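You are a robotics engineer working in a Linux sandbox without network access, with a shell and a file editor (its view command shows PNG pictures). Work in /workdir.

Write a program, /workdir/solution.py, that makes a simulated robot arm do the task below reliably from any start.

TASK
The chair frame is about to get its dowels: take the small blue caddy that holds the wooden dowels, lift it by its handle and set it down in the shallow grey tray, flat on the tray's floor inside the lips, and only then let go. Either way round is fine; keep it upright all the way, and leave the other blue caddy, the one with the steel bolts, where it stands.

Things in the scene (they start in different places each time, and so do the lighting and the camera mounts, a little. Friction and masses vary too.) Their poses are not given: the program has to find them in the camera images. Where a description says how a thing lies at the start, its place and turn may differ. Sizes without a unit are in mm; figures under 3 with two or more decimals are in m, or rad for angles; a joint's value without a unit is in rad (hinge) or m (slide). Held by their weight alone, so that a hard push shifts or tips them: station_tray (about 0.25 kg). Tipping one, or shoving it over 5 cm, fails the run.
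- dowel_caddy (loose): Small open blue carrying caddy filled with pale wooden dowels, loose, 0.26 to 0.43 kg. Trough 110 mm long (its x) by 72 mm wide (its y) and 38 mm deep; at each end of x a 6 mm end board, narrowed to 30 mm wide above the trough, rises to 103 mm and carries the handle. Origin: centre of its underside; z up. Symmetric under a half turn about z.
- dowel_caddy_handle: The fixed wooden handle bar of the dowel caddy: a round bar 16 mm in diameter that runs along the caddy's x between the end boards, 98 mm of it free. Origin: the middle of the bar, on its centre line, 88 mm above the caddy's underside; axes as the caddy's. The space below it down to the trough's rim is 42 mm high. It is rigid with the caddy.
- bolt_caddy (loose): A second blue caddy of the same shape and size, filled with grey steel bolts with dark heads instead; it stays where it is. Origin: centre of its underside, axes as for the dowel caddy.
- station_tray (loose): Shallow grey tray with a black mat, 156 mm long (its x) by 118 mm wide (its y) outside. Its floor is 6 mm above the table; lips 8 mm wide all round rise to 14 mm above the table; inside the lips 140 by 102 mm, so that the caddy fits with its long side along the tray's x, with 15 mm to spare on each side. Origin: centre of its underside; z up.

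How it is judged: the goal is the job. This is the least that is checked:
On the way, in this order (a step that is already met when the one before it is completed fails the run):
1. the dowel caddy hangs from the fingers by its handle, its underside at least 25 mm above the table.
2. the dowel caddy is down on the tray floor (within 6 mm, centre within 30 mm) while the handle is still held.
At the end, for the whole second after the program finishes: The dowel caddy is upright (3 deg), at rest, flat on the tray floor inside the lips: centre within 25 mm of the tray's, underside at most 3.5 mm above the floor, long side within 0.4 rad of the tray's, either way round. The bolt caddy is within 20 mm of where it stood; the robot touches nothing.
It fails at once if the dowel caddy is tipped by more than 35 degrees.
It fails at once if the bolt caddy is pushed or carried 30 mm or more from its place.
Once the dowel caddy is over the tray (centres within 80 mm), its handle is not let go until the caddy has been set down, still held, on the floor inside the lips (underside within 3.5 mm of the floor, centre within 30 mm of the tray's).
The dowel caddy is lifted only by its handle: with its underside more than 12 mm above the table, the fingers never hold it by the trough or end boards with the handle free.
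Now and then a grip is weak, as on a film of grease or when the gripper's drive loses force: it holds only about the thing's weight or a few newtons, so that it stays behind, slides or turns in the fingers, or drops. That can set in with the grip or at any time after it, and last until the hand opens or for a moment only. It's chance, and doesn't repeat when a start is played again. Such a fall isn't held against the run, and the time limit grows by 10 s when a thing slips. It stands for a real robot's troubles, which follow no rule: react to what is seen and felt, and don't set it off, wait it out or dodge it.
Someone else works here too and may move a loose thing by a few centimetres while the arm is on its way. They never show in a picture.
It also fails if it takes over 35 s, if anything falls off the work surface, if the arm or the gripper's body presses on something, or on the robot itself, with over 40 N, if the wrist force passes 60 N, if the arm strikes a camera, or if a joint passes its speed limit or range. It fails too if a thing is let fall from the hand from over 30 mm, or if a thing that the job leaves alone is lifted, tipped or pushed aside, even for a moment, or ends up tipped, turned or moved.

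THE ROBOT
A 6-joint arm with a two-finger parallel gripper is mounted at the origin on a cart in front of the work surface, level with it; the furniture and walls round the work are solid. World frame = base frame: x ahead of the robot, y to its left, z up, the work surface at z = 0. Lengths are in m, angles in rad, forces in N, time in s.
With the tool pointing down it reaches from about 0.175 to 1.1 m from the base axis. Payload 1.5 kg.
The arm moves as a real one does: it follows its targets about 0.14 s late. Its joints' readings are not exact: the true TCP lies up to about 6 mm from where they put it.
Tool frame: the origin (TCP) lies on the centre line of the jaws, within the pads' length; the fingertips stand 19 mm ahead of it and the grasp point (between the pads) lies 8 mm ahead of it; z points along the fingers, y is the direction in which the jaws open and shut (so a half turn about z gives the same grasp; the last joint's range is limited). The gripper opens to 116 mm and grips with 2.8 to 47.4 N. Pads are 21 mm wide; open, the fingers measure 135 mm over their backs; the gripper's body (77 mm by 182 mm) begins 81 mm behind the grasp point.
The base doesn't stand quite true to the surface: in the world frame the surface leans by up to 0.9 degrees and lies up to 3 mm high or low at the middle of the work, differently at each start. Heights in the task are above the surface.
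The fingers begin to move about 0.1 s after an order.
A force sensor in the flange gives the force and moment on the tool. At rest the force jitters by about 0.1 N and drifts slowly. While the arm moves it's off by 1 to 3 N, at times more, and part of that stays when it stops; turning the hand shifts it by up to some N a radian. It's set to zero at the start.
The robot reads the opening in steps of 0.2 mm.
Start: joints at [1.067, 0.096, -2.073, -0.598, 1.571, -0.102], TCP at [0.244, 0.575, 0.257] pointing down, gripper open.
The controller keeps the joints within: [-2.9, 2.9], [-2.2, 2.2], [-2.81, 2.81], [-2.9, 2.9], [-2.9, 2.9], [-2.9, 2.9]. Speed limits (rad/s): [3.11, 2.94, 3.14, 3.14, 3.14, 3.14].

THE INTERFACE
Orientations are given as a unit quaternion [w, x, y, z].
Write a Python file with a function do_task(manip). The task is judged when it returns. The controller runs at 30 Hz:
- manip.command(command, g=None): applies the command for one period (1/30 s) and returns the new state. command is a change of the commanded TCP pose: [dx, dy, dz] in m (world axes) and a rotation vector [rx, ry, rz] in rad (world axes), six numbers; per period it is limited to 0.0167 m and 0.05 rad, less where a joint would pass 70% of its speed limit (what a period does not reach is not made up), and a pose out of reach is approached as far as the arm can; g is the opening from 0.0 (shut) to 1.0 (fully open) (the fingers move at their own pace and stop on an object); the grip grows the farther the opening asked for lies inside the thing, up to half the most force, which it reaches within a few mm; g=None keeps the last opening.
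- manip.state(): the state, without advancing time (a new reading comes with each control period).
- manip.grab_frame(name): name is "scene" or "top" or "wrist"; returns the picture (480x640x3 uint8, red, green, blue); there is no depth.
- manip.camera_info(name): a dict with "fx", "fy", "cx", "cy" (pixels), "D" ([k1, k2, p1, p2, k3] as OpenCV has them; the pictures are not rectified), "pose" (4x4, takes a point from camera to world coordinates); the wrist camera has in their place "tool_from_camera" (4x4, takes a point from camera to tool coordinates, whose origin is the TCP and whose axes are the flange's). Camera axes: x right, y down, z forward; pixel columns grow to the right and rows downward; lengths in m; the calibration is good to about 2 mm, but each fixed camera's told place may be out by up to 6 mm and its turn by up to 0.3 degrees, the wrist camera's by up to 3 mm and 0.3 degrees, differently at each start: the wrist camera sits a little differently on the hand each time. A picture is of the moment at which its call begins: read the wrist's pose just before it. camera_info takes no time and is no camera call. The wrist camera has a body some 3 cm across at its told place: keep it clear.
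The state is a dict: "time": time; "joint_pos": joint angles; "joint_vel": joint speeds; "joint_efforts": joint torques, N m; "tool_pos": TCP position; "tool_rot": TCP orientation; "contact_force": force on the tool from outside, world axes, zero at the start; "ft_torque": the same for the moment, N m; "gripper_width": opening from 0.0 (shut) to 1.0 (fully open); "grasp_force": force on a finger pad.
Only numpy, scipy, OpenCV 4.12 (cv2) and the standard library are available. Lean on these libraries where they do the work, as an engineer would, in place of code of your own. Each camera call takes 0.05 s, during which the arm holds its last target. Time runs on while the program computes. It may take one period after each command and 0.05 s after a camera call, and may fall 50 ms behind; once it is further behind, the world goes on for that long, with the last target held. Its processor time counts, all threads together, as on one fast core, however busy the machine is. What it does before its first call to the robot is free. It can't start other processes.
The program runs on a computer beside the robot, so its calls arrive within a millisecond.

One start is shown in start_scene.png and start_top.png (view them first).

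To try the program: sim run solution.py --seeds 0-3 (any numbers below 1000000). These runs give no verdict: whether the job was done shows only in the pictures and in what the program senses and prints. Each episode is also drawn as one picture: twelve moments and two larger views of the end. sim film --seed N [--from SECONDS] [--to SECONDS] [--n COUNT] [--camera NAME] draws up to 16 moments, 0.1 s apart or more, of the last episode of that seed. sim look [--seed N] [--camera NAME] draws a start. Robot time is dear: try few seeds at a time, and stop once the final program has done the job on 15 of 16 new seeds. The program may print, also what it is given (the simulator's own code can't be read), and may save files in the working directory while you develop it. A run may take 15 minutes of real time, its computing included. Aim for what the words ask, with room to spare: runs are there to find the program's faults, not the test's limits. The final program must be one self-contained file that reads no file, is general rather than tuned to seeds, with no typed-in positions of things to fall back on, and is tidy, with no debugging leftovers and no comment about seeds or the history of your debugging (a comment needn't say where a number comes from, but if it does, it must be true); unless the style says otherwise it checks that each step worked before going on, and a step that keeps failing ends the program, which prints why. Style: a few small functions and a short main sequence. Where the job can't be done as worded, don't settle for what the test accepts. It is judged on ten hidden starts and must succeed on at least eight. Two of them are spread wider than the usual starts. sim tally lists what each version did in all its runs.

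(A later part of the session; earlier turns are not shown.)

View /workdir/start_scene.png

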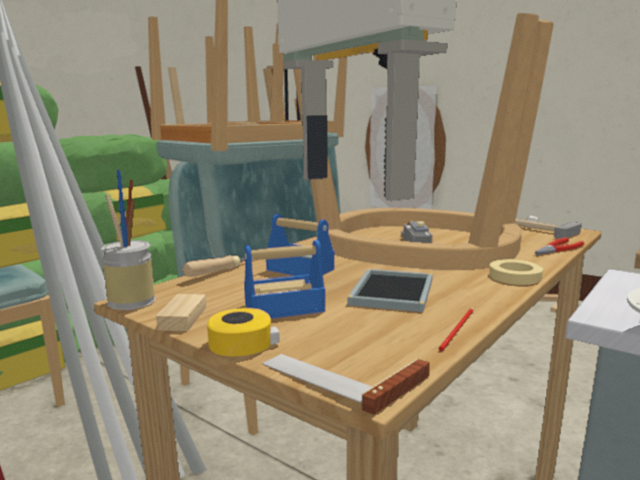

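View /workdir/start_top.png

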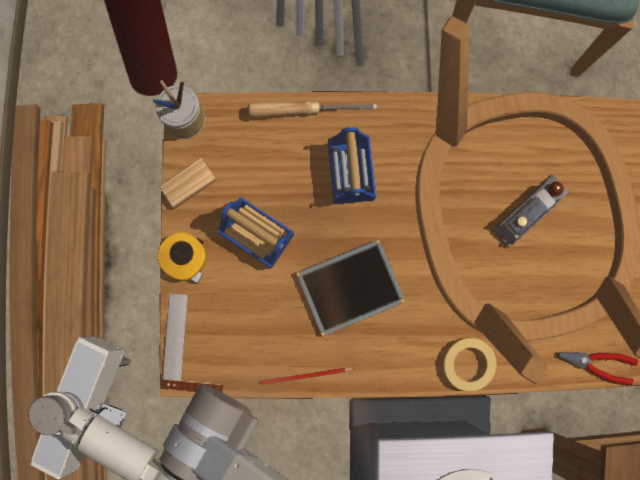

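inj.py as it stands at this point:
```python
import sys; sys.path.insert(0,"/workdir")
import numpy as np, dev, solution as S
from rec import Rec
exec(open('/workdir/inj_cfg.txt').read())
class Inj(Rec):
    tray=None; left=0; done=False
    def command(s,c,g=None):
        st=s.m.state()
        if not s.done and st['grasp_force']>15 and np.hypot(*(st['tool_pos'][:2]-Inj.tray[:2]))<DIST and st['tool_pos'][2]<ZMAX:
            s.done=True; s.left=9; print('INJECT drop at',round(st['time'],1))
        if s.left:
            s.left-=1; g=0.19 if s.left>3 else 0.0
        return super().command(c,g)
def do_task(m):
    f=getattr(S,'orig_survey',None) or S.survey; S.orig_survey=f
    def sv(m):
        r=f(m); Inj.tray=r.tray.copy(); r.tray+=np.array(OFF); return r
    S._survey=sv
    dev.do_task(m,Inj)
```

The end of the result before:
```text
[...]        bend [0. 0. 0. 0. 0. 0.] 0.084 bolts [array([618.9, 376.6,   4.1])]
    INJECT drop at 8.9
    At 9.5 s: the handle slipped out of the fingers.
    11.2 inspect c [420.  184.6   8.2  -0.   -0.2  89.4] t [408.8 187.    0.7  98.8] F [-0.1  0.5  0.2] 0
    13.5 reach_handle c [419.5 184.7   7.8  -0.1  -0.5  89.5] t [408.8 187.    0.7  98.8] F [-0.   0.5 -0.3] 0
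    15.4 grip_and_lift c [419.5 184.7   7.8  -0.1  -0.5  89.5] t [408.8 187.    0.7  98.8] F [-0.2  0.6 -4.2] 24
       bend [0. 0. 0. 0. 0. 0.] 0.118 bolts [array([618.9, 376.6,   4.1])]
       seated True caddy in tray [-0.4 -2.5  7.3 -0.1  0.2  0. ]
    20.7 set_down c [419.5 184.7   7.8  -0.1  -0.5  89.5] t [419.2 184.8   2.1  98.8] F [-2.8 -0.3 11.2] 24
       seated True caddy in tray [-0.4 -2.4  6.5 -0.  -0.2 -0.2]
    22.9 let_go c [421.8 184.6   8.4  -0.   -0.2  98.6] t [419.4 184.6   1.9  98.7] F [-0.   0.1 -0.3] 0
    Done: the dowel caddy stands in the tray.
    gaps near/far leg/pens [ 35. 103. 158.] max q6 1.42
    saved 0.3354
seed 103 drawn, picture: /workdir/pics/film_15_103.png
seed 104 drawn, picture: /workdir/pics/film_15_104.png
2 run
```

```bash
cd /workdir; sim film --seed 103 --from 8.7 --to 10.2 --n 12; echo "DIST=0.125;ZMAX=1;OFF=[0.03,0.03,0,0,0,0.3]" > inj_cfg.txt; sim run inj.py --seeds 105-106;  echo "DIST=0.11;ZMAX=1;OFF=[-0.03,0.035,0,0,0,-0.2]" > inj_cfg.txt; sim run inj.py --seeds 107
```

```text
picture: /workdir/pics/part_0_103.png
seed 105: ran (25.76 s, 5.01 s of it while the program computed)
  peaks (forces smoothed over 0.04 s; joint_speed as a share of its limit): {'wrist_N': 10.26, 'joint_speed': 0.45}; upsets: ['dowel_caddy was moved 29 mm at 2.2 s']
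  printed:
    survey [603.8 340.6  -0.2  -0.   -0.   44.3] [415.  372.   -0.1  -0.   -0.  -42.4]
    3.2 inspect c [626.5 350.    4.   -0.   -0.   44.7] t [415.  372.    4.  -42.4] F [ 1.1 -0.7 -0.1] 0
    5.3 reach_handle c [626.1 349.7   4.3  -0.    0.2  44.8] t [415.  372.    4.  -42.4] F [ 1.2 -0.6  0.1] 0
    7.1 grip_and_lift c [626.1 349.7   4.3  -0.    0.2  44.8] t [415.  372.    4.  -42.4] F [ 1.  -0.5 -3.3] 23
       bend [0. 0. 0. 0. 0. 0.] 0.068 bolts [array([621.3, 181.5,  -0.3]), array([645.8, 157. , -84.7])]
    INJECT drop at 8.6
    At 9.5 s: the handle slipped out of the fingers.
    11.4 inspect c [463.2 368.5  13.4  -7.5   5.4 -25. ] t [415.  372.    4.  -42.4] F [ 2.  -4.5 -0.1] 0
    13.7 reach_handle c [463.4 367.4  14.4  -7.4   5.2 -25. ] t [415.  372.    4.  -42.4] F [ 2.9 -3.7 -0.1] 0
    15.5 grip_and_lift c [463.4 367.4  14.4  -7.4   5.2 -25. ] t [415.  372.    4.  -42.4] F [ 3.  -3.4 -3.6] 24
       bend [0. 0. 0. 0. 0. 0.] 0.093 bolts [array([621.3, 181.5,  -0.3]), array([645.8, 157. , -84.7])]
       seated True caddy in tray [ 1.   1.6  7.1 -0.   0.2 -0.3]
    22.2 set_down c [463.4 367.4  14.4  -7.4   5.2 -25. ] t [381.9 331.1   5.8 -59.1] F [-0.6 -6.7 10.1] 23
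       seated True caddy in tray [ 1.2  1.5  6.4  0.  -0.  -0.1]
    24.4 let_go c [384.1 330.8  12.3   0.   -0.  -59.2] t [382.2 331.    5.9 -59.1] F [ 1.3 -5.9 -0.3] 0
    Done: the dowel caddy stands in the tray.
    gaps near/far leg/pens [ 93. 173.  88.] max q6 1.62
    saved 0.3469
seed 106: ran (27.52 s, 4.56 s of it while the program computed)
  peaks (forces smoothed over 0.04 s; joint_speed as a share of its limit): {'wrist_N': 9.63, 'joint_speed': 0.4}
  printed:
    survey [639.1 164.4  -0.2   0.   -0.  -45. ] [445.7 316.1  -0.1   0.    0.  -44.5]
    3.8 inspect c [646.  167.    2.7  -0.5   0.3 134.8] t [445.7 316.1   2.7 -44.5] F [-2.4 -1.5 -0. ] 0
    5.7 reach_handle c [646.2 167.5   3.   -0.8   0.4 134.7] t [445.7 316.1   2.7 -44.5] F [-2.6 -1.7 -0.1] 0
    7.5 grip_and_lift c [646.2 167.5   3.   -0.8   0.4 134.7] t [445.7 316.1   2.7 -44.5] F [-2.2 -1.3 -3. ] 24
       bend [0. 0. 0. 0. 0. 0.] 0.04 bolts [array([623.1, 358.5, -19. ])]
    INJECT drop at 8.9
    At 9.6 s: the handle slipped out of the fingers.
    11.8 inspect c [527.2 316.5   1.6  -0.6  -0.  116.6] t [445.7 316.1   2.7 135.5] F [-2.  -1.8 -0. ] 0
    14.1 reach_handle c [525.9 316.8   3.5  -0.3   0.1 116.9] t [445.7 316.1   2.7 135.5] F [-1.7 -1.1  0.5] 0
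    16.0 grip_and_lift c [525.9 316.8   3.5  -0.3   0.1 116.9] t [445.7 316.1   2.7 135.5] F [-1.9 -1.  -3. ] 24
       bend [-120.  -80.    0.    0.    0.    0.] 0.005 bolts [array([623.1, 358.5, -19. ]), array([615.4, 369.9, -19. ])]
       seated True caddy in tray [-1.3  0.2  6.6 -0.4  0.1 -0.1]
    23.9 set_down c [525.9 316.8   3.5  -0.3   0.1 116.9] t [421.4 291.1   2.3 118. ] F [-4.1 -2.4 10.2] 23
       seated True caddy in tray [-0.9  0.2  5.5 -0.3 -0.1 -0.4]
    26.1 let_go c [421.4 289.7   8.3  -0.3  -0.1 117.7] t [421.2 290.6   2.7 118.1] F [-2.4 -1.  -0. ] 0
    Done: the dowel caddy stands in the tray.
    gaps near/far leg/pens [ 60.  79. 127.] max q6 2.11
    saved 0.3039
seed 105 drawn, picture: /workdir/pics/film_17_105.png
seed 106 drawn, picture: /workdir/pics/film_17_106.png
2 run
seed 107: ran (26.3 s, 5.0 s of it while the program computed)
  peaks (forces smoothed over 0.04 s; joint_speed as a share of its limit): {'wrist_N': 13.25, 'joint_speed': 0.37}
  printed:
    survey [543.7 299.9  -0.3  -0.   -0.   63.5] [371.1 247.8  -0.1  -0.   -0.  -57.7]
    3.1 inspect c [546.4 305.2  -0.8  -0.    0.1  63.5] t [371.1 247.8  -0.8 -57.7] F [0.3 0.4 0.1] 0
    5.0 reach_handle c [546.6 305.2   0.3  -0.    0.2  63.4] t [371.1 247.8  -0.8 -57.7] F [ 0.2  0.4 -0.1] 0
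    6.9 grip_and_lift c [546.6 305.2   0.3  -0.    0.2  63.4] t [371.1 247.8  -0.8 -57.7] F [ 0.5  0.4 -2.8] 24
       bend [0. 0. 0. 0. 0. 0.] 0.051 bolts [array([634.4, 155.5, -23.1])]
    INJECT drop at 7.8
    At 8.7 s: the handle slipped out of the fingers.
    10.7 inspect c [437.3 284.8  11.2   9.8   7.5  98.8] t [371.1 247.8  -0.8 122.3] F [ 1.   1.7 -0.2] 0
    13.1 reach_handle c [436.  284.7  12.4   9.6   7.   98.8] t [371.1 247.8  -0.8 122.3] F [ 1.   1.4 -0.3] 0
    15.0 grip_and_lift c [436.  284.7  12.4   9.6   7.   98.8] t [371.1 247.8  -0.8 122.3] F [ 1.3  1.7 -3.1] 24
       bend [0. 0. 0. 0. 0. 0.] 0.119 bolts [array([634.4, 155.5, -23.1])]
       seated True caddy in tray [-0.7 -0.9  6.4  0.   0.3  0. ]
    22.8 set_down c [436.  284.7  12.4   9.6   7.   98.8] t [404.5 219.    1.3 133.9] F [-2.5  1.6 12.9] 24
       seated True caddy in tray [-0.2 -0.9  5.9  0.   0.  -0.1]
    24.9 let_go c [405.  219.2   7.6   0.    0.  133.9] t [404.2 218.7   1.7 134. ] F [ 1.   2.6 -0.1] 0
    Done: the dowel caddy stands in the tray.
    gaps near/far leg/pens [ 17. 168. 165.] max q6 1.97
    saved 0.3336
seed 107 drawn, picture: /workdir/pics/film_18_107.png
1 run
```

View /workdir/pics/part_0_103.png

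View /workdir/pics/film_18_107.png

```bash
cd /workdir; cat solution.py
```

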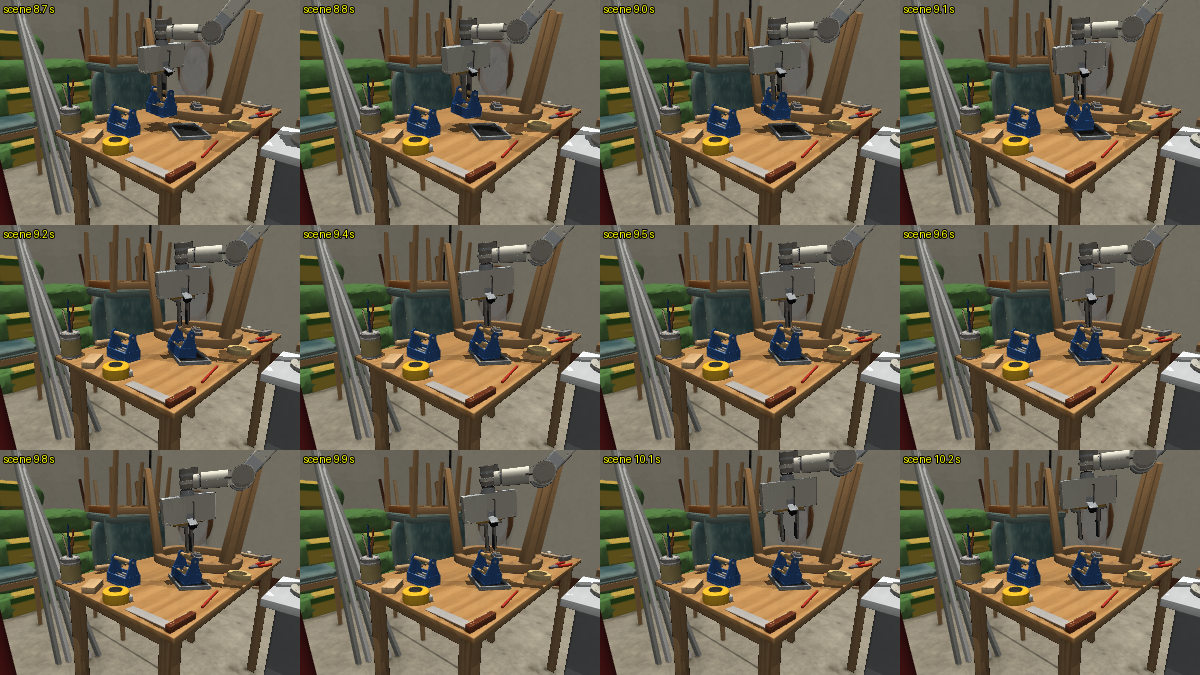

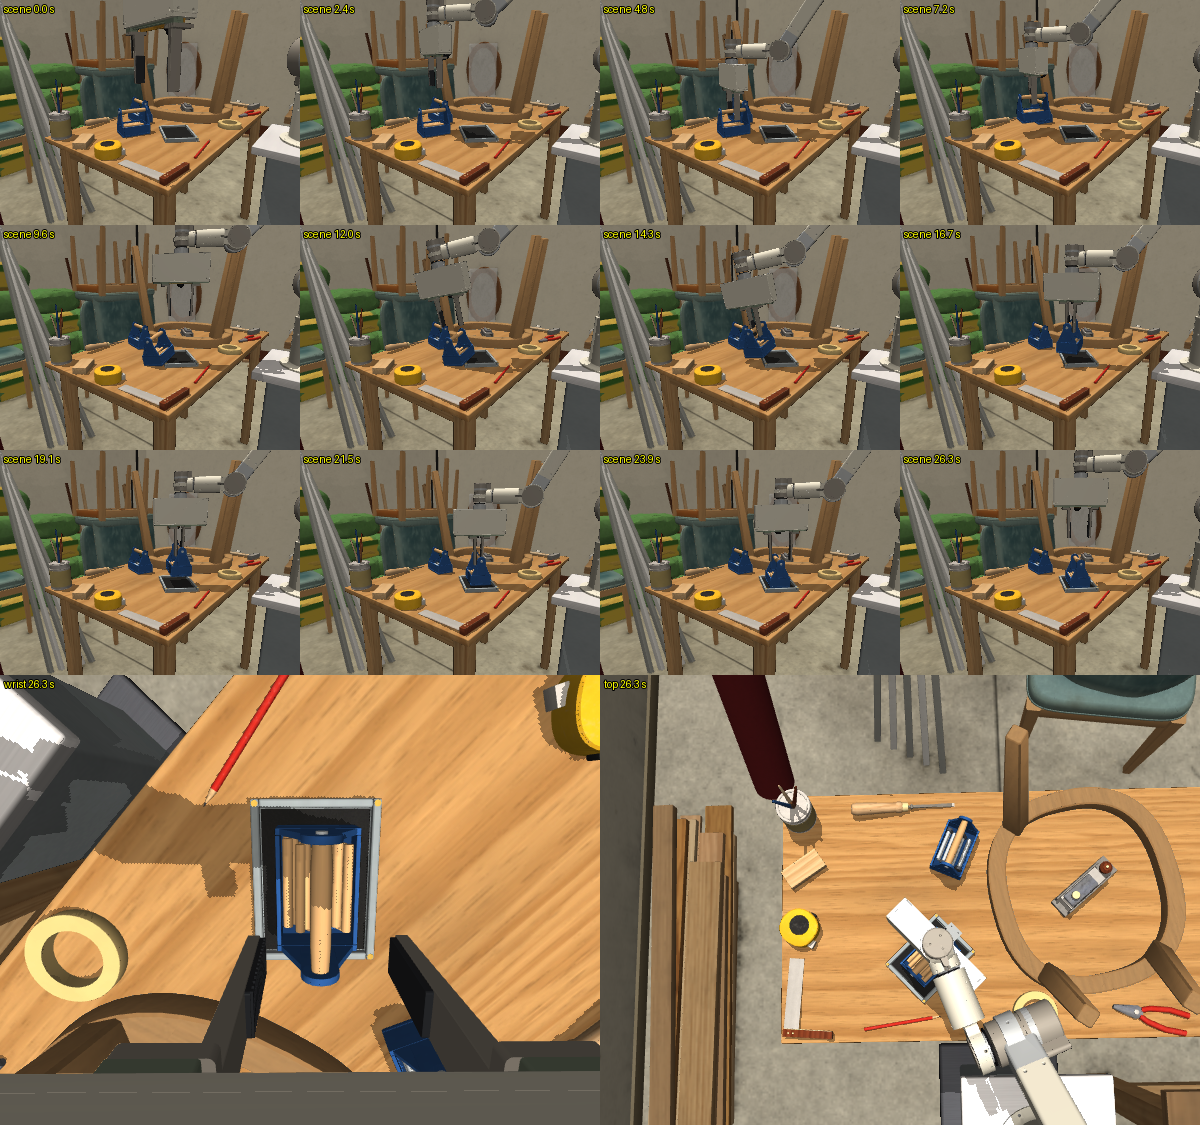

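```text
"""Carry the dowel caddy by its handle into the tray.

A pose is [x, y, z, roll, pitch, yaw] in the world. The hand's pose is written so that zero
roll and pitch means fingers straight down; its x axis then lies along a grasped handle.
"""
from collections import namedtuple
from contextlib import suppress
from itertools import product
from types import SimpleNamespace

import cv2
import numpy as np
from scipy.ndimage import map_coordinates
from scipy.optimize import least_squares, minimize
from scipy.spatial import KDTree
from scipy.spatial.transform import Rotation

cv2.setNumThreads(1)

RATE = 30
FLIP = np.diag([1.0, -1.0, -1.0, 1.0])  # between the tool frame (z down) and the hand's (z up)
FULL_OPENING = 0.116
OPEN, SHUT = 0.55, 0.0
CADDY_HALF = np.array([0.055, 0.036])
TRAY_HALF = np.array([0.078, 0.059])
TRAY_FLOOR = 0.006
TRAY_LIP = 0.008
GRIP_HEIGHT = 0.085  # TCP over the caddy's underside: the bar lies well up between the pads
LOOK_HEIGHT = 0.200  # likewise, for a wide view
NEAR_HEIGHT = 0.150  # likewise, with the fingertips just clear of the end boards
CARRY_HEIGHT = 0.055  # the caddy's underside over the table: clears the lips, short fall
OVER_HEIGHT = 0.135  # likewise, where there is no way round the bolt caddy
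HOVER_HEIGHT = 0.022  # likewise, for the last look before touching down
CARRY_SPEED = 0.22
CREEP_SPEED = 0.014
TURN_SPEED = 1.3
WRIST_TURN_LIMIT = 2.5
WRIST_HEIGHT = 0.217  # from the TCP to the wrist's centre
WRIST_MIN_Y = 0.25  # further right than this, the arm comes close to the chair frame's legs
MAX_LEAN = 0.3
FIRM_GRIP = 15.0  # N on a pad
KNOCK = 15.0  # N on the tool
LEVEL = 0.05  # a smaller tilt counts as upright
MIN_MATCH = 0.45  # share of a thing's visible outline that must lie on edges in the picture
GOOD_MATCH = 0.85
ATTEMPTS = 5

# Standard deviations of a fitted pose about its first guess.
FLAT = np.array([0.02, 0.02, 0.002, 0.003, 0.003, 0.3])
UPRIGHT = np.array([0.02, 0.02, 0.020, 0.003, 0.003, 0.3])
FREE = np.array([0.02, 0.02, 0.020, 0.100, 0.100, 0.3])


class StepFailed(Exception):
    """A step did not have its effect."""


# ---------------------------------------------------------------- geometry

def matrix(pose):
    m = np.eye(4)
    m[:3, :3] = Rotation.from_euler("xyz", pose[3:]).as_matrix()
    m[:3, 3] = pose[:3]
    return m


def pose_of(m, near_yaw):
    """The pose of a 4x4 matrix, with the yaw unwrapped to lie near near_yaw."""
    pose = np.r_[m[:3, 3], Rotation.from_matrix(m[:3, :3]).as_euler("xyz")]
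    pose[5] += 2 * np.pi * np.round((near_yaw - pose[5]) / (2 * np.pi))
    return pose


def facing(pose, yaw):
    """Of a symmetric thing's two equal poses, the one whose yaw is nearer to yaw."""
    half_turns = np.round((yaw - pose[5]) / np.pi)
    sign = (-1.0) ** half_turns
    return np.r_[pose[:3], sign * pose[3:5], pose[5] + half_turns * np.pi]


def above(pose, height):
    """The level pose that lies height above pose."""
    return np.r_[pose[:2], pose[2] + height, 0.0, 0.0, pose[5]]


def tilt(pose):
    return np.hypot(pose[3], pose[4])


def distance(a, b):
    return np.hypot(*(a[:2] - b[:2]))


def placed(points, m):
    return points @ m[:3, :3].T + m[:3, 3]


def box(xs, ys, zs):
    return np.array(list(product(xs, ys, zs)))


def end_board(x):
    """The tapered part and the round top of the end board whose outer face is at x."""
    xs = (x, x - np.sign(x) * 0.006)
    taper = np.vstack([box(xs, (-0.036, 0.036), [0.038]), box(xs, (-0.014, 0.014), [0.083])])
    top = [(u, 0.015 * np.cos(a), 0.088 + 0.015 * np.sin(a))
           for u in xs for a in np.linspace(-0.3, np.pi + 0.3, 11)]
    return [taper, np.array(top)]


def gripper_parts(gap):
    """Boxes round the fingers and the edge of the body, in the hand's frame."""
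    fingers = [box((-0.013, 0.013), (side * gap / 2, side * (gap / 2 + 0.016)), (-0.02, 0.07))
               for side in (-1, 1)]
    return fingers + [box((-0.04, 0.018), (-0.09, 0.09), [0.073])]


# ---------------------------------------------------------------- vision

# parts: convex pieces of the shape; rim: height of the rectangle of half size `half` that is
# searched for; paint: weights of (blue, grey, wood) inside, on and around that rectangle's rim.
Thing = namedtuple("Thing", "name parts half rim paint")
TROUGH = box((-0.055, 0.055), (-0.036, 0.036), (0, 0.038))
OPENING = box((-0.049, 0.049), (-0.032, 0.032), [0.038])
HANDLE = np.array([(x, 0.008 * np.cos(a), 0.088 + 0.008 * np.sin(a))
                   for x in (-0.049, 0.049) for a in np.arange(8) * np.pi / 4])
NEAR_BOARD, FAR_BOARD = end_board(0.055), end_board(-0.055)  # as the wrist camera sees them
CADDY_PARTS = [TROUGH, *NEAR_BOARD, *FAR_BOARD]
DOWELS = Thing("dowel caddy", CADDY_PARTS, CADDY_HALF, 0.038,
               [(0, -1, 1), (1, 0, -1), (-1, -0.3, 0)])
BOLTS = Thing("bolt caddy", CADDY_PARTS, CADDY_HALF, 0.038,
              [(0.5, 1, -0.5), (1, -0.5, -1), (-1, -0.3, 0)])
TRAY = Thing("tray", [box((-0.078, 0.078), (-0.059, 0.059), (0, 0.014))], TRAY_HALF, 0.014,
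             [(0, 1, -0.3), (0, 1, -1), (0, -1, 1)])
# share: how much of the visible outline lies on edges; support: how many distinct edge points.
Fit = namedtuple("Fit", "pose share support")


def without_veil(image):
    """Take off the veil that a smudged lens lays over dark things, judged by the darkest red."""
    small = cv2.resize(image, None, fx=0.25, fy=0.25, interpolation=cv2.INTER_AREA)
    glow = cv2.GaussianBlur(small, (0, 0), 10) + 1
    darkest = cv2.GaussianBlur(cv2.erode(small[..., 0], np.ones((15, 15))), (0, 0), 3)
    strength = np.clip((darkest - 0.1 * np.median(small[..., 0])) / glow[..., 0], 0, 0.4)
    return np.maximum(image - cv2.resize(glow * strength[..., None], image.shape[1::-1]), 0)


class View:
    """A rectified picture. Its warmth is < 0 on blue, 0 on grey, > 0 on wood, NaN if hidden."""

    def __init__(self, image, info, world_from_camera):
        k = np.array([[info["fx"], 0, info["cx"]], [0, info["fy"], info["cy"]], [0, 0, 1]])
        image = without_veil(np.float32(cv2.undistort(image, k, np.asarray(info["D"]))))
        red, blue = image[..., 0], image[..., 2]
        self.blueness = cv2.GaussianBlur(blue - red, (3, 3), 0)
        self.warmth = -self.blueness / cv2.GaussianBlur(red + blue + 40, (3, 3), 0)
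        # Light and haze change the blue, so it is judged against the deepest blue in the picture.
        self.blue = np.clip(np.percentile(self.warmth, 0.2), -0.5, -0.2)
        self.projection = k @ np.linalg.inv(world_from_camera)[:3]

    def project(self, points):
        p = placed(points, self.projection)
        return p[:, :2] / p[:, 2:]

    def hull(self, part, m):
        """The corners that bound a convex part placed at m in the picture, and their pixels."""
        pixels = np.float32(self.project(placed(part, m)))
        order = cv2.convexHull(pixels, returnPoints=False).ravel()
        return part[order], pixels[order]

    def hide(self, parts, m):
        """Disregard the pixels covered by convex parts placed at m."""
        mask = np.zeros(self.warmth.shape, np.uint8)
        for part in parts:
            cv2.fillConvexPoly(mask, np.int32(self.hull(part, m)[1].round()), 1)
        self.warmth[cv2.dilate(mask, np.ones((5, 5), np.uint8)) > 0] = np.nan

    def colours(self):
        """Masks of the blue, the grey or black, and the wooden pixels."""
        w, blue = self.warmth, 0.45 * self.blue
        return np.dstack([w < blue, (w >= blue) & (w < 0.18), w >= 0.18]).astype(np.float32)

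    def likeness(self, thing):
        """Per pixel, from 0 to 1, how much it has the colour of the thing's outside."""
        if thing is not TRAY:
            return np.clip((self.warmth / self.blue - 0.1) / 0.45, 0, 1)
        blue = cv2.dilate(np.uint8(self.warmth < 0.55 * self.blue), np.ones((5, 5), np.uint8))
        return np.where(blue, np.nan, np.clip((0.28 - self.warmth) / 0.24, 0, 1))


def template(thing, yaw, cell):
    """The thing's rim seen from above, as weights on (blue, grey, wood); a full match sums to 1."""
    n = int((np.hypot(*thing.half) + 0.016) / cell)
    x, y = np.meshgrid(*[np.arange(-n, n + 1) * cell] * 2)
    c, s = np.cos(yaw), np.sin(yaw)
    out = np.maximum(abs(c * x + s * y) - thing.half[0], abs(c * y - s * x) - thing.half[1])
    zones = (out < -0.010, (out > -0.006) & (out < 0), (out > 0.002) & (out < 0.012))
    return sum(np.float32(zone[..., None] * np.array(paint) / (3 * zone.sum()))
               for zone, paint in zip(zones, thing.paint))


def search(view, thing, centre, reach, cell):
    """The level pose within reach of centre, at any yaw, that best matches the thing's colours."""
    margin = template(thing, 0, cell).shape[0] // 2
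    n = int(reach / cell)
    corner = centre[:2] - (n + margin) * cell
    plane = np.array([[cell, 0, corner[0]], [0, cell, corner[1]],
                      [0, 0, centre[2] + thing.rim], [0, 0, 1]])
    plan = cv2.warpPerspective(view.colours(), view.projection @ plane, (2 * (n + margin) + 1,) * 2,
                               flags=cv2.INTER_LINEAR | cv2.WARP_INVERSE_MAP)
    matches = []
    for yaw in np.radians(np.arange(0, 180, 6)):
        scores = cv2.matchTemplate(plan, template(thing, yaw, cell), cv2.TM_CCORR)
        _, score, _, at = cv2.minMaxLoc(scores)
        matches.append((score, *(centre[:2] + (np.array(at) - n) * cell), centre[2], 0, 0, yaw))
    return np.array(max(matches)[1:])


def outline(view, thing, pose):
    """Points on the thing's silhouette, and their inward normals in the picture."""
    m = matrix(pose)
    shapes = [view.hull(part, m) for part in thing.parts]
    points, normals = [], []
    for corners, pixels in shapes:
        # The end boards' round tops also stand out against the contents of the trough.
        first = 1 if corners[:, 2].min() > thing.rim else 0
        others = [other for _, other in shapes[first:] if other is not pixels]
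        for a, b in zip(range(-1, len(pixels)), range(len(pixels))):
            side = pixels[b] - pixels[a]
            length = np.linalg.norm(side)
            count = int(length / 4 + 0.5)
            for share in (np.arange(count) + 0.5) / max(count, 1):
                normal = np.array([-side[1], side[0]]) / length
                beside = (pixels[a] + share * side - normal).tolist()
                if all(cv2.pointPolygonTest(other, beside, False) < 0 for other in others):
                    points.append(corners[a] + share * (corners[b] - corners[a]))
                    normals.append(normal)
    return np.array(points), np.array(normals)


def find_edges(view, likeness, pixels, normals, reach):
    """Look along each normal for where the thing begins. Returns the places, found, visible."""
    steps = np.arange(-reach - 1, reach + 1.25, 0.5)
    probes = (pixels[:, None] + steps[:, None] * normals[:, None]).T[::-1]
    like, blueness = (map_coordinates(image, probes, order=1, cval=np.nan).T
                      for image in (likeness, view.blueness))
    steps = steps[2:-2]
    begins = like[:, 4:] - like[:, :-4] > 0.25
    rise = np.where(begins, blueness[:, 4:] - blueness[:, :-4], 0) * (1 - 0.4 * abs(steps) / reach)
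    edges = pixels + steps[rise.argmax(1), None] * normals
    return edges, rise.max(1) > 0, np.isfinite(like[:, like.shape[1] // 2])


def fit(view, thing, guess, spread):
    """Fit the thing's outline to the picture's edges, starting from guess."""
    likeness = view.likeness(thing)
    pose = guess
    for reach in (14, 8, 4):
        points, normals = outline(view, thing, pose)
        pixels = view.project(placed(points, matrix(pose)))
        edges, found, visible = find_edges(view, likeness, pixels, normals, reach)

        def misfit(p):
            return ((view.project(placed(points, matrix(p))) - edges) * normals).sum(1)[found]

        pose = least_squares(lambda p: np.r_[misfit(p), 2 * (p - guess) / spread], pose,
                             x_scale=spread, loss="soft_l1", f_scale=reach / 8, max_nfev=10).x
    matched = edges[found][abs(misfit(pose)) < 1.5]
    crowd = KDTree(matched).query_ball_point(matched, 2.5, return_length=True)
    return Fit(pose, len(matched) / max(visible.sum(), len(points) / 3), np.sum(1 / crowd))


def best(fits):
    return max(fits, key=lambda result: result.support)


def accept(thing, result):
    if result.share < MIN_MATCH:
        raise StepFailed(f"cannot make out the {thing.name} ({result.share:.0%} of it matches)")
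    return result.pose


def find_flat(view, thing, near, reach=0.07, cell=0.002):
    """The pose of a thing that stands flat on the table within reach of the pose near."""
    pose = accept(thing, fit(view, thing, search(view, thing, near, reach, cell), FLAT))
    return facing(pose, near[5])


def draw_caddy(view, m):
    """A half-size picture of a caddy at m: 0 beside it, 1 contents, 2 blue walls, 3 handle."""
    picture = np.zeros(view.warmth[::2, ::2].shape, np.uint8)
    for parts, label in (([TROUGH], 2), ([OPENING], 1), (FAR_BOARD, 2), ([HANDLE], 3),
                         (NEAR_BOARD, 2)):
        for part in parts:
            cv2.fillConvexPoly(picture, np.int32(view.hull(part, m)[1] * 8), label, shift=4)
    return picture


def fit_caddy(view, guess):
    """The dowel caddy's full pose: it may lean on a lip or have turned in the fingers."""
    likeness = view.likeness(DOWELS)[::2, ::2]
    seen = np.uint8(likeness > 0.5) + 2 * np.uint8(likeness <= 0.5)
    # For each label that is drawn, the score where the picture is hidden, blue, not blue.
    agreement = np.resize(np.float32([0, 0, 0, 0, 0.5, 0, 0, 1, -1, 0, -0.5, 0.5]), 256)
    rim = matrix([0, 0, DOWELS.rim, 0, 0, 0])
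    start, back = matrix(guess) @ rim, np.linalg.inv(rim)

    def cost(change):
        drawn = draw_caddy(view, start @ matrix(change) @ back)
        return -cv2.sumElems(cv2.LUT(3 * drawn + seen, agreement))[0]

    simplex = np.vstack([np.zeros(6), np.diag([0.008, 0.005, 0.01, 0.12, 0.12, 0.06])])
    change = np.zeros(6)
    for size in (1, -1, 0.5):
        change = minimize(cost, change, method="Nelder-Mead",
                          options={"initial_simplex": change + size * simplex, "maxfev": 130}).x
    rough = pose_of(start @ matrix(change) @ back, guess[5])
    tilted, upright = (best(fit(view, DOWELS, pose, spread) for pose in poses)
                       for poses, spread in (([guess, rough], FREE),
                                             ([above(guess, 0), above(rough, 0)], UPRIGHT)))
    return tilted if tilted.support > 1.06 * upright.support else upright


def find_caddy(view, near):
    """The dowel caddy's pose, searched for more widely if it is not at the pose near."""
    result = fit_caddy(view, near)
    if result.share < GOOD_MATCH:
        elsewhere = facing(search(view, DOWELS, near, 0.08, 0.002), near[5])
        result = best([result, fit_caddy(view, elsewhere)])
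    return accept(DOWELS, result)


def find_tray_under(view, caddy, near):
    view.hide([np.vstack(CADDY_PARTS)], matrix(caddy))
    return find_flat(view, TRAY, near)


def survey(manip):
    """Find everything from the top camera, searching round the middle of its picture."""
    info = manip.camera_info("top")
    view = View(manip.grab_frame("top"), info, info["pose"])
    eye, axis = info["pose"][:3, 3], info["pose"][:3, 2]
    middle = np.r_[eye - axis * eye[2] / axis[2], 0, 0, 0]
    caddy, bolts, tray = (find_flat(view, thing, middle, 0.33, 0.003)
                          for thing in (DOWELS, BOLTS, TRAY))
    if distance(caddy, bolts) < 2 * CADDY_HALF[1]:
        raise StepFailed("cannot tell the two caddies apart")
    return SimpleNamespace(caddy=caddy, bolts=[bolts], tray=tray, grip=None, table_seen=False)


# ---------------------------------------------------------------- motion

class Arm:
    """Moves the hand from rest to rest and reads its senses."""

    def __init__(self, manip):
        self.manip = manip

    def frame(self):
        state = self.manip.state()
        m = np.eye(4)
        m[:3, :3] = Rotation.from_quat(np.roll(state["tool_rot"], -1)).as_matrix()
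        m[:3, 3] = state["tool_pos"]
        return m @ FLIP

    def pose(self):
        """The hand's pose, with the yaw unwrapped as the base and wrist joints give it."""
        joints = self.manip.state()["joint_pos"]
        return pose_of(self.frame(), joints[0] - joints[5])

    def gap(self):
        return self.manip.state()["gripper_width"] * FULL_OPENING

    def force(self):
        return np.array(self.manip.state()["contact_force"])

    def holding(self):
        """Whether the fingers are shut on something as thick as the handle."""
        return 0.008 < self.gap() < 0.022

    def grip_is_firm(self):
        return self.manip.state()["grasp_force"] > FIRM_GRIP

    def look(self):
        hand, gap, info = self.frame(), self.gap(), self.manip.camera_info("wrist")
        view = View(self.manip.grab_frame("wrist"), info, hand @ FLIP @ info["tool_from_camera"])
        view.hide(gripper_parts(gap), hand)
        return view

    def settle(self):
        for period in range(RATE // 2):
            state = self.manip.command(np.zeros(6))
            if period >= 4 and np.abs(state["joint_vel"]).max() < 0.015:
                break

    def set_fingers(self, opening):
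        """Open or shut the fingers and wait until they have stopped."""
        gaps = []
        while len(gaps) < 8 or (np.ptp(gaps[-4:]) > 0.0003 and len(gaps) < 2 * RATE):
            self.manip.command(np.zeros(6), opening)
            gaps.append(self.gap())

    def follow(self, poses, stop, opening=None):
        """Step through poses, one a period. Returns whether stop() cut this short."""
        for a, b in zip(poses, poses[1:]):
            turn = Rotation.from_matrix(matrix(b)[:3, :3] @ matrix(a)[:3, :3].T).as_rotvec()
            self.manip.command(np.r_[b[:3] - a[:3], turn], opening)
            if stop():
                return True
        return False

    def move(self, goal, speed=0.35, bend=None, opening=None, loaded=False):
        """Move smoothly to goal, stopping on a knock or, if loaded, on losing the handle."""
        start, force = self.pose(), self.force()
        bend = (start + goal) / 2 if bend is None else bend
        pace = np.diff(curve(start, bend, goal, np.linspace(0, 1, 21)), axis=0) * 20
        seconds = max(np.linalg.norm(pace[:, :3], axis=1).mean() / speed,
                      np.linalg.norm(pace[:, 3:], axis=1).max() / TURN_SPEED) * np.pi / 2
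        shares = (1 - np.cos(np.linspace(0, np.pi, int(max(seconds, 0.35) * RATE) + 2))) / 2

        def trouble():
            return np.linalg.norm(self.force() - force) > KNOCK or (loaded and not self.holding())

        stopped = self.follow(curve(start, bend, goal, shares), trouble, opening)
        self.settle()
        if loaded and not self.holding():
            raise StepFailed("the handle slipped out of the fingers")
        if stopped:
            raise StepFailed("the hand knocked against something")

    def touch_down(self, depth):
        """Creep down by at most depth. Returns whether something now bears the load."""
        start, hanging = self.pose(), self.force()[2]
        poses = [start - [0, 0, d, 0, 0, 0] for d in np.arange(0, depth, CREEP_SPEED / RATE)]
        if self.follow(poses, lambda: self.force()[2] > hanging + 3.5 or not self.holding()):
            # The target runs ahead of the arm; taking part of its lead back keeps the press light.
            self.manip.command([0, 0, CREEP_SPEED * 0.08, 0, 0, 0])
        self.settle()
        if not self.holding():
            raise StepFailed("the handle slipped out of the fingers")
        return self.force()[2] > hanging + 1.8


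def curve(start, bend, goal, shares):
    """Poses on the quadratic Bezier curve from start to goal that is drawn towards bend."""
    s = shares[:, None]
    return (1 - s) ** 2 * start + 2 * s * (1 - s) * bend + s ** 2 * goal


def clearance(poses, obstacles):
    """For each pose of the dowel caddy, the gap on the table's plan to the nearest obstacle."""
    corners = CADDY_HALF @ [[1, 1, -1, -1, 1], [1j, -1j, -1j, 1j, 1j]]
    border = np.linspace(corners[:-1], corners[1:], 12).ravel()
    points = (poses[:, :2] @ [1, 1j])[:, None] + np.exp(1j * poses[:, 5:]) * border
    gaps = []
    for other in obstacles:
        local = (points - complex(*other[:2])) * np.exp(-1j * other[5])
        gaps.append(np.maximum(abs(local.real) - CADDY_HALF[0], abs(local.imag) - CADDY_HALF[1]))
    return np.min(gaps, axis=(0, 2))


def plan_bend(start, goal, obstacles):
    """The bend of a short path well clear of the obstacles, and the least gap along it."""
    options = []
    shifts = np.linspace(-0.16, 0.16, 9)
    for dx, dy, turned in product(shifts, shifts, (-0.5, 0, 0.5)):
        bend = (start + goal) / 2 + [dx, dy, 0, 0, 0, turned * (goal[5] - start[5])]
        path = curve(start, bend, goal, np.linspace(0, 1, 25))
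        if path[:, 1].min() < min(start[1], goal[1], WRIST_MIN_Y) - 0.01:
            continue
        gaps = clearance(path, obstacles)
        crowding = np.mean(np.maximum(1 - gaps / 0.04, 0) ** 2)
        options.append((crowding + 0.3 * np.hypot(dx, dy) + 0.02 * abs(turned), bend, gaps.min()))
    return min(options, key=lambda option: option[0])[1:]


def choose_way_round(arm, scene):
    """The caddy's pose that needs the least turn and keeps the wrist in range up to the tray."""
    def wrist_turn(caddy):
        return max(abs(np.arctan2(pose[1], pose[0]) - pose[5])
                   for pose in (caddy, facing(scene.tray, caddy[5])))

    yaw = arm.pose()[5]
    ways = [facing(scene.caddy, yaw + turn) for turn in (0, -np.pi, np.pi)]
    return min(ways, key=lambda way: (max(wrist_turn(way), WRIST_TURN_LIMIT), abs(way[5] - yaw)))


def choose_grip(scene):
    """The hand's frame in the caddy's, leaning left where the arm must clear the chair frame."""
    lean = np.zeros(2)
    for pose in (scene.caddy, facing(scene.tray, scene.caddy[5])):
        left = np.array([np.sin(pose[5]), np.cos(pose[5])])
        lean += left * max(WRIST_MIN_Y - pose[1], 0) / WRIST_HEIGHT
    lean *= MAX_LEAN / max(np.linalg.norm(lean), MAX_LEAN)
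    # Rolling about the bar and then pitching in the pads' plane keeps the pads flat on the bar.
    return matrix([0, 0, GRIP_HEIGHT, -lean[1], 0, 0]) @ matrix([0, 0, 0, 0, lean[0], 0])


# ---------------------------------------------------------------- the job

def hand_over(scene, height):
    """The hand's pose on its way in to the handle; a tilt too small to be sure of is ignored."""
    caddy = scene.caddy if tilt(scene.caddy) > LEVEL else above(scene.caddy, 0)
    back = matrix([0, 0, height - GRIP_HEIGHT, 0, 0, 0])
    return pose_of(matrix(caddy) @ scene.grip @ back, caddy[5])


def hand_to_bring(arm, caddy, goal):
    """The hand's pose that brings the held caddy from where it is to goal."""
    if tilt(caddy) < LEVEL / 2:
        caddy = above(caddy, 0)
    return pose_of(matrix(goal) @ np.linalg.inv(matrix(caddy)) @ arm.frame(), goal[5])


def see_held(arm, scene):
    """A wrist view, and the pose in it of the caddy that is in the hand."""
    view = arm.look()
    guess = pose_of(arm.frame() @ np.linalg.inv(scene.grip), arm.pose()[5])
    result = fit_caddy(view, guess)
    if result.share < GOOD_MATCH:  # it may have slid towards the fingertips
        result = best([result, fit_caddy(view, guess - [0, 0, 0.018, 0, 0, 0])])
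    return view, accept(DOWELS, result)


def is_seated(caddy, tray, max_tilt):
    """Whether the caddy stands level on the tray's floor, wholly inside the lips."""
    corners = placed(box((-0.055, 0.055), (-0.036, 0.036), [0]),
                     np.linalg.inv(matrix(tray)) @ matrix(caddy))
    inside = np.all(abs(corners[:, :2]) < TRAY_HALF - TRAY_LIP)
    return inside and tilt(caddy) < max_tilt and corners[:, 2].mean() < TRAY_FLOOR + 0.006


def may_put_back(scene):
    """Near the tray the handle is kept hold of until the caddy is seated."""
    return distance(scene.caddy, scene.tray) > 0.11


def withdraw(arm, scene):
    """Back the open hand out along its fingers, unless it is high already."""
    here = arm.pose()
    rise = scene.tray[2] + LOOK_HEIGHT - here[2]
    if rise > 0.02:
        arm.move(np.r_[placed(np.array([0, 0, rise]), arm.frame()), here[3:]], 0.25, opening=OPEN)


def inspect(arm, scene):
    """Look at the dowel caddy from well above, and at the bolt caddy if it is in view."""
    withdraw(arm, scene)
    scene.caddy = choose_way_round(arm, scene)
    scene.grip = choose_grip(scene)
    arm.move(hand_over(scene, LOOK_HEIGHT), opening=OPEN)
    view = arm.look()
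    scene.caddy = find_caddy(view, scene.caddy)
    if not scene.table_seen:
        scene.tray[2], scene.table_seen = scene.caddy[2], True
    view.hide([np.vstack(CADDY_PARTS)], matrix(scene.caddy))
    with suppress(StepFailed):
        scene.bolts.append(find_flat(view, BOLTS, scene.bolts[0], 0.05))


def reach_handle(arm, scene):
    """Bring the open fingers round the handle, looking afresh at each stop."""
    for height in (NEAR_HEIGHT, GRIP_HEIGHT):
        for _ in range(3):
            arm.move(hand_over(scene, height), speed=0.2)
            scene.caddy = find_caddy(arm.look(), scene.caddy)
            goal, here = hand_over(scene, height), arm.pose()
            if distance(goal, here) < 0.004 and abs(goal[5] - here[5]) < 0.06:
                break
            if height == GRIP_HEIGHT and distance(goal, here) > 0.01:
                raise StepFailed("the caddy moved from under the hand")
        else:
            raise StepFailed("cannot line up with the handle")


def grip_and_lift(arm, scene):
    """Lift the caddy by its handle; a grip that proves weak is given up while that is safe."""
    arm.set_fingers(SHUT)
    if not arm.holding():
        raise StepFailed(f"the fingers missed the handle (gap {arm.gap() * 1000:.0f} mm)")
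    if not arm.grip_is_firm() and may_put_back(scene):
        arm.set_fingers(OPEN)
        raise StepFailed("the grip is weak")
    arm.move(arm.pose() + [0, 0, CARRY_HEIGHT, 0, 0, 0], speed=0.12, loaded=True)
    _, caddy = see_held(arm, scene)
    lifted = caddy[2] - scene.caddy[2]
    if (lifted < CARRY_HEIGHT - 0.008 or not arm.grip_is_firm()) and may_put_back(scene):
        arm.move(arm.pose() - [0, 0, max(lifted - 0.01, 0), 0, 0, 0], speed=0.12, loaded=True)
        if arm.touch_down(0.02):
            arm.set_fingers(OPEN)
        raise StepFailed("the handle slides in the fingers")


def carry(arm, scene):
    """Bring the hanging caddy over the tray, round the bolt caddy or else over it."""
    _, caddy = see_held(arm, scene)
    low = scene.tray[2] + CARRY_HEIGHT
    if caddy[2] < low - 0.01 or tilt(caddy) > LEVEL:
        arm.move(hand_to_bring(arm, caddy, above(caddy, low - caddy[2])), 0.12, loaded=True)
        _, caddy = see_held(arm, scene)
    scene.tray = facing(scene.tray, caddy[5])
    start, goal = arm.pose(), hand_to_bring(arm, caddy, above(scene.tray, CARRY_HEIGHT))
    bend, gap = plan_bend(start, goal, scene.bolts)
    if gap > 0.012:
        arm.move(goal, CARRY_SPEED, bend, loaded=True)
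    else:
        rise = [0, 0, OVER_HEIGHT - CARRY_HEIGHT, 0, 0, 0]
        for pose in (start + rise, goal + rise, goal + rise - np.array(rise) / 4):
            arm.move(pose, CARRY_SPEED, loaded=True)


def set_down(arm, scene):
    """Line the caddy up with the tray as it lies now, and lower it until the floor bears it."""
    for _ in range(4):
        view, caddy = see_held(arm, scene)
        scene.tray = find_tray_under(view, caddy, scene.tray)
        lined_up = distance(caddy, scene.tray) < 0.006 and abs(caddy[5] - scene.tray[5]) < 0.06
        low = caddy[2] < scene.tray[2] + HOVER_HEIGHT + 0.006
        if lined_up and low:
            break
        height = HOVER_HEIGHT if lined_up else max(caddy[2] - scene.tray[2], 0.035)
        arm.move(hand_to_bring(arm, caddy, above(scene.tray, height)), 0.12, loaded=True)
    else:
        raise StepFailed("cannot line up with the tray")
    if not arm.touch_down(caddy[2] - scene.tray[2] - TRAY_FLOOR + 0.012):
        raise StepFailed("did not feel the tray's floor")
    view, caddy = see_held(arm, scene)
    scene.tray = find_tray_under(view, caddy, scene.tray)
    if not (is_seated(caddy, scene.tray, LEVEL) and arm.holding()):
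        raise StepFailed("the caddy did not come down flat inside the lips")


def let_go(arm, scene):
    """Open, withdraw upwards and check that the caddy has stayed seated."""
    arm.set_fingers(OPEN)
    withdraw(arm, scene)
    view = arm.look()
    scene.caddy = find_caddy(view, above(scene.tray, TRAY_FLOOR))
    scene.tray = find_tray_under(view, scene.caddy, scene.tray)
    if not is_seated(scene.caddy, scene.tray, 2 * LEVEL):  # the view from afar is coarser
        raise StepFailed("the caddy is not seated after letting go")


def deliver(arm, scene):
    """Carry and set down; if that fails, the caddy is next looked for under the hand."""
    try:
        carry(arm, scene)
        set_down(arm, scene)
    finally:
        here = arm.pose()
        scene.caddy = above(here, scene.tray[2] - here[2])


def do_task(manip):
    arm, scene = Arm(manip), None
    for _ in range(ATTEMPTS):
        try:
            scene = scene or survey(manip)
            if not arm.holding():
                inspect(arm, scene)
                reach_handle(arm, scene)
                grip_and_lift(arm, scene)
            deliver(arm, scene)
            let_go(arm, scene)
            print("Done: the dowel caddy stands in the tray.")
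            return
        except StepFailed as failure:
            print(f"At {manip.state()['time']:.1f} s: {failure}.")
    print(f"Giving up after {ATTEMPTS} attempts.")
```

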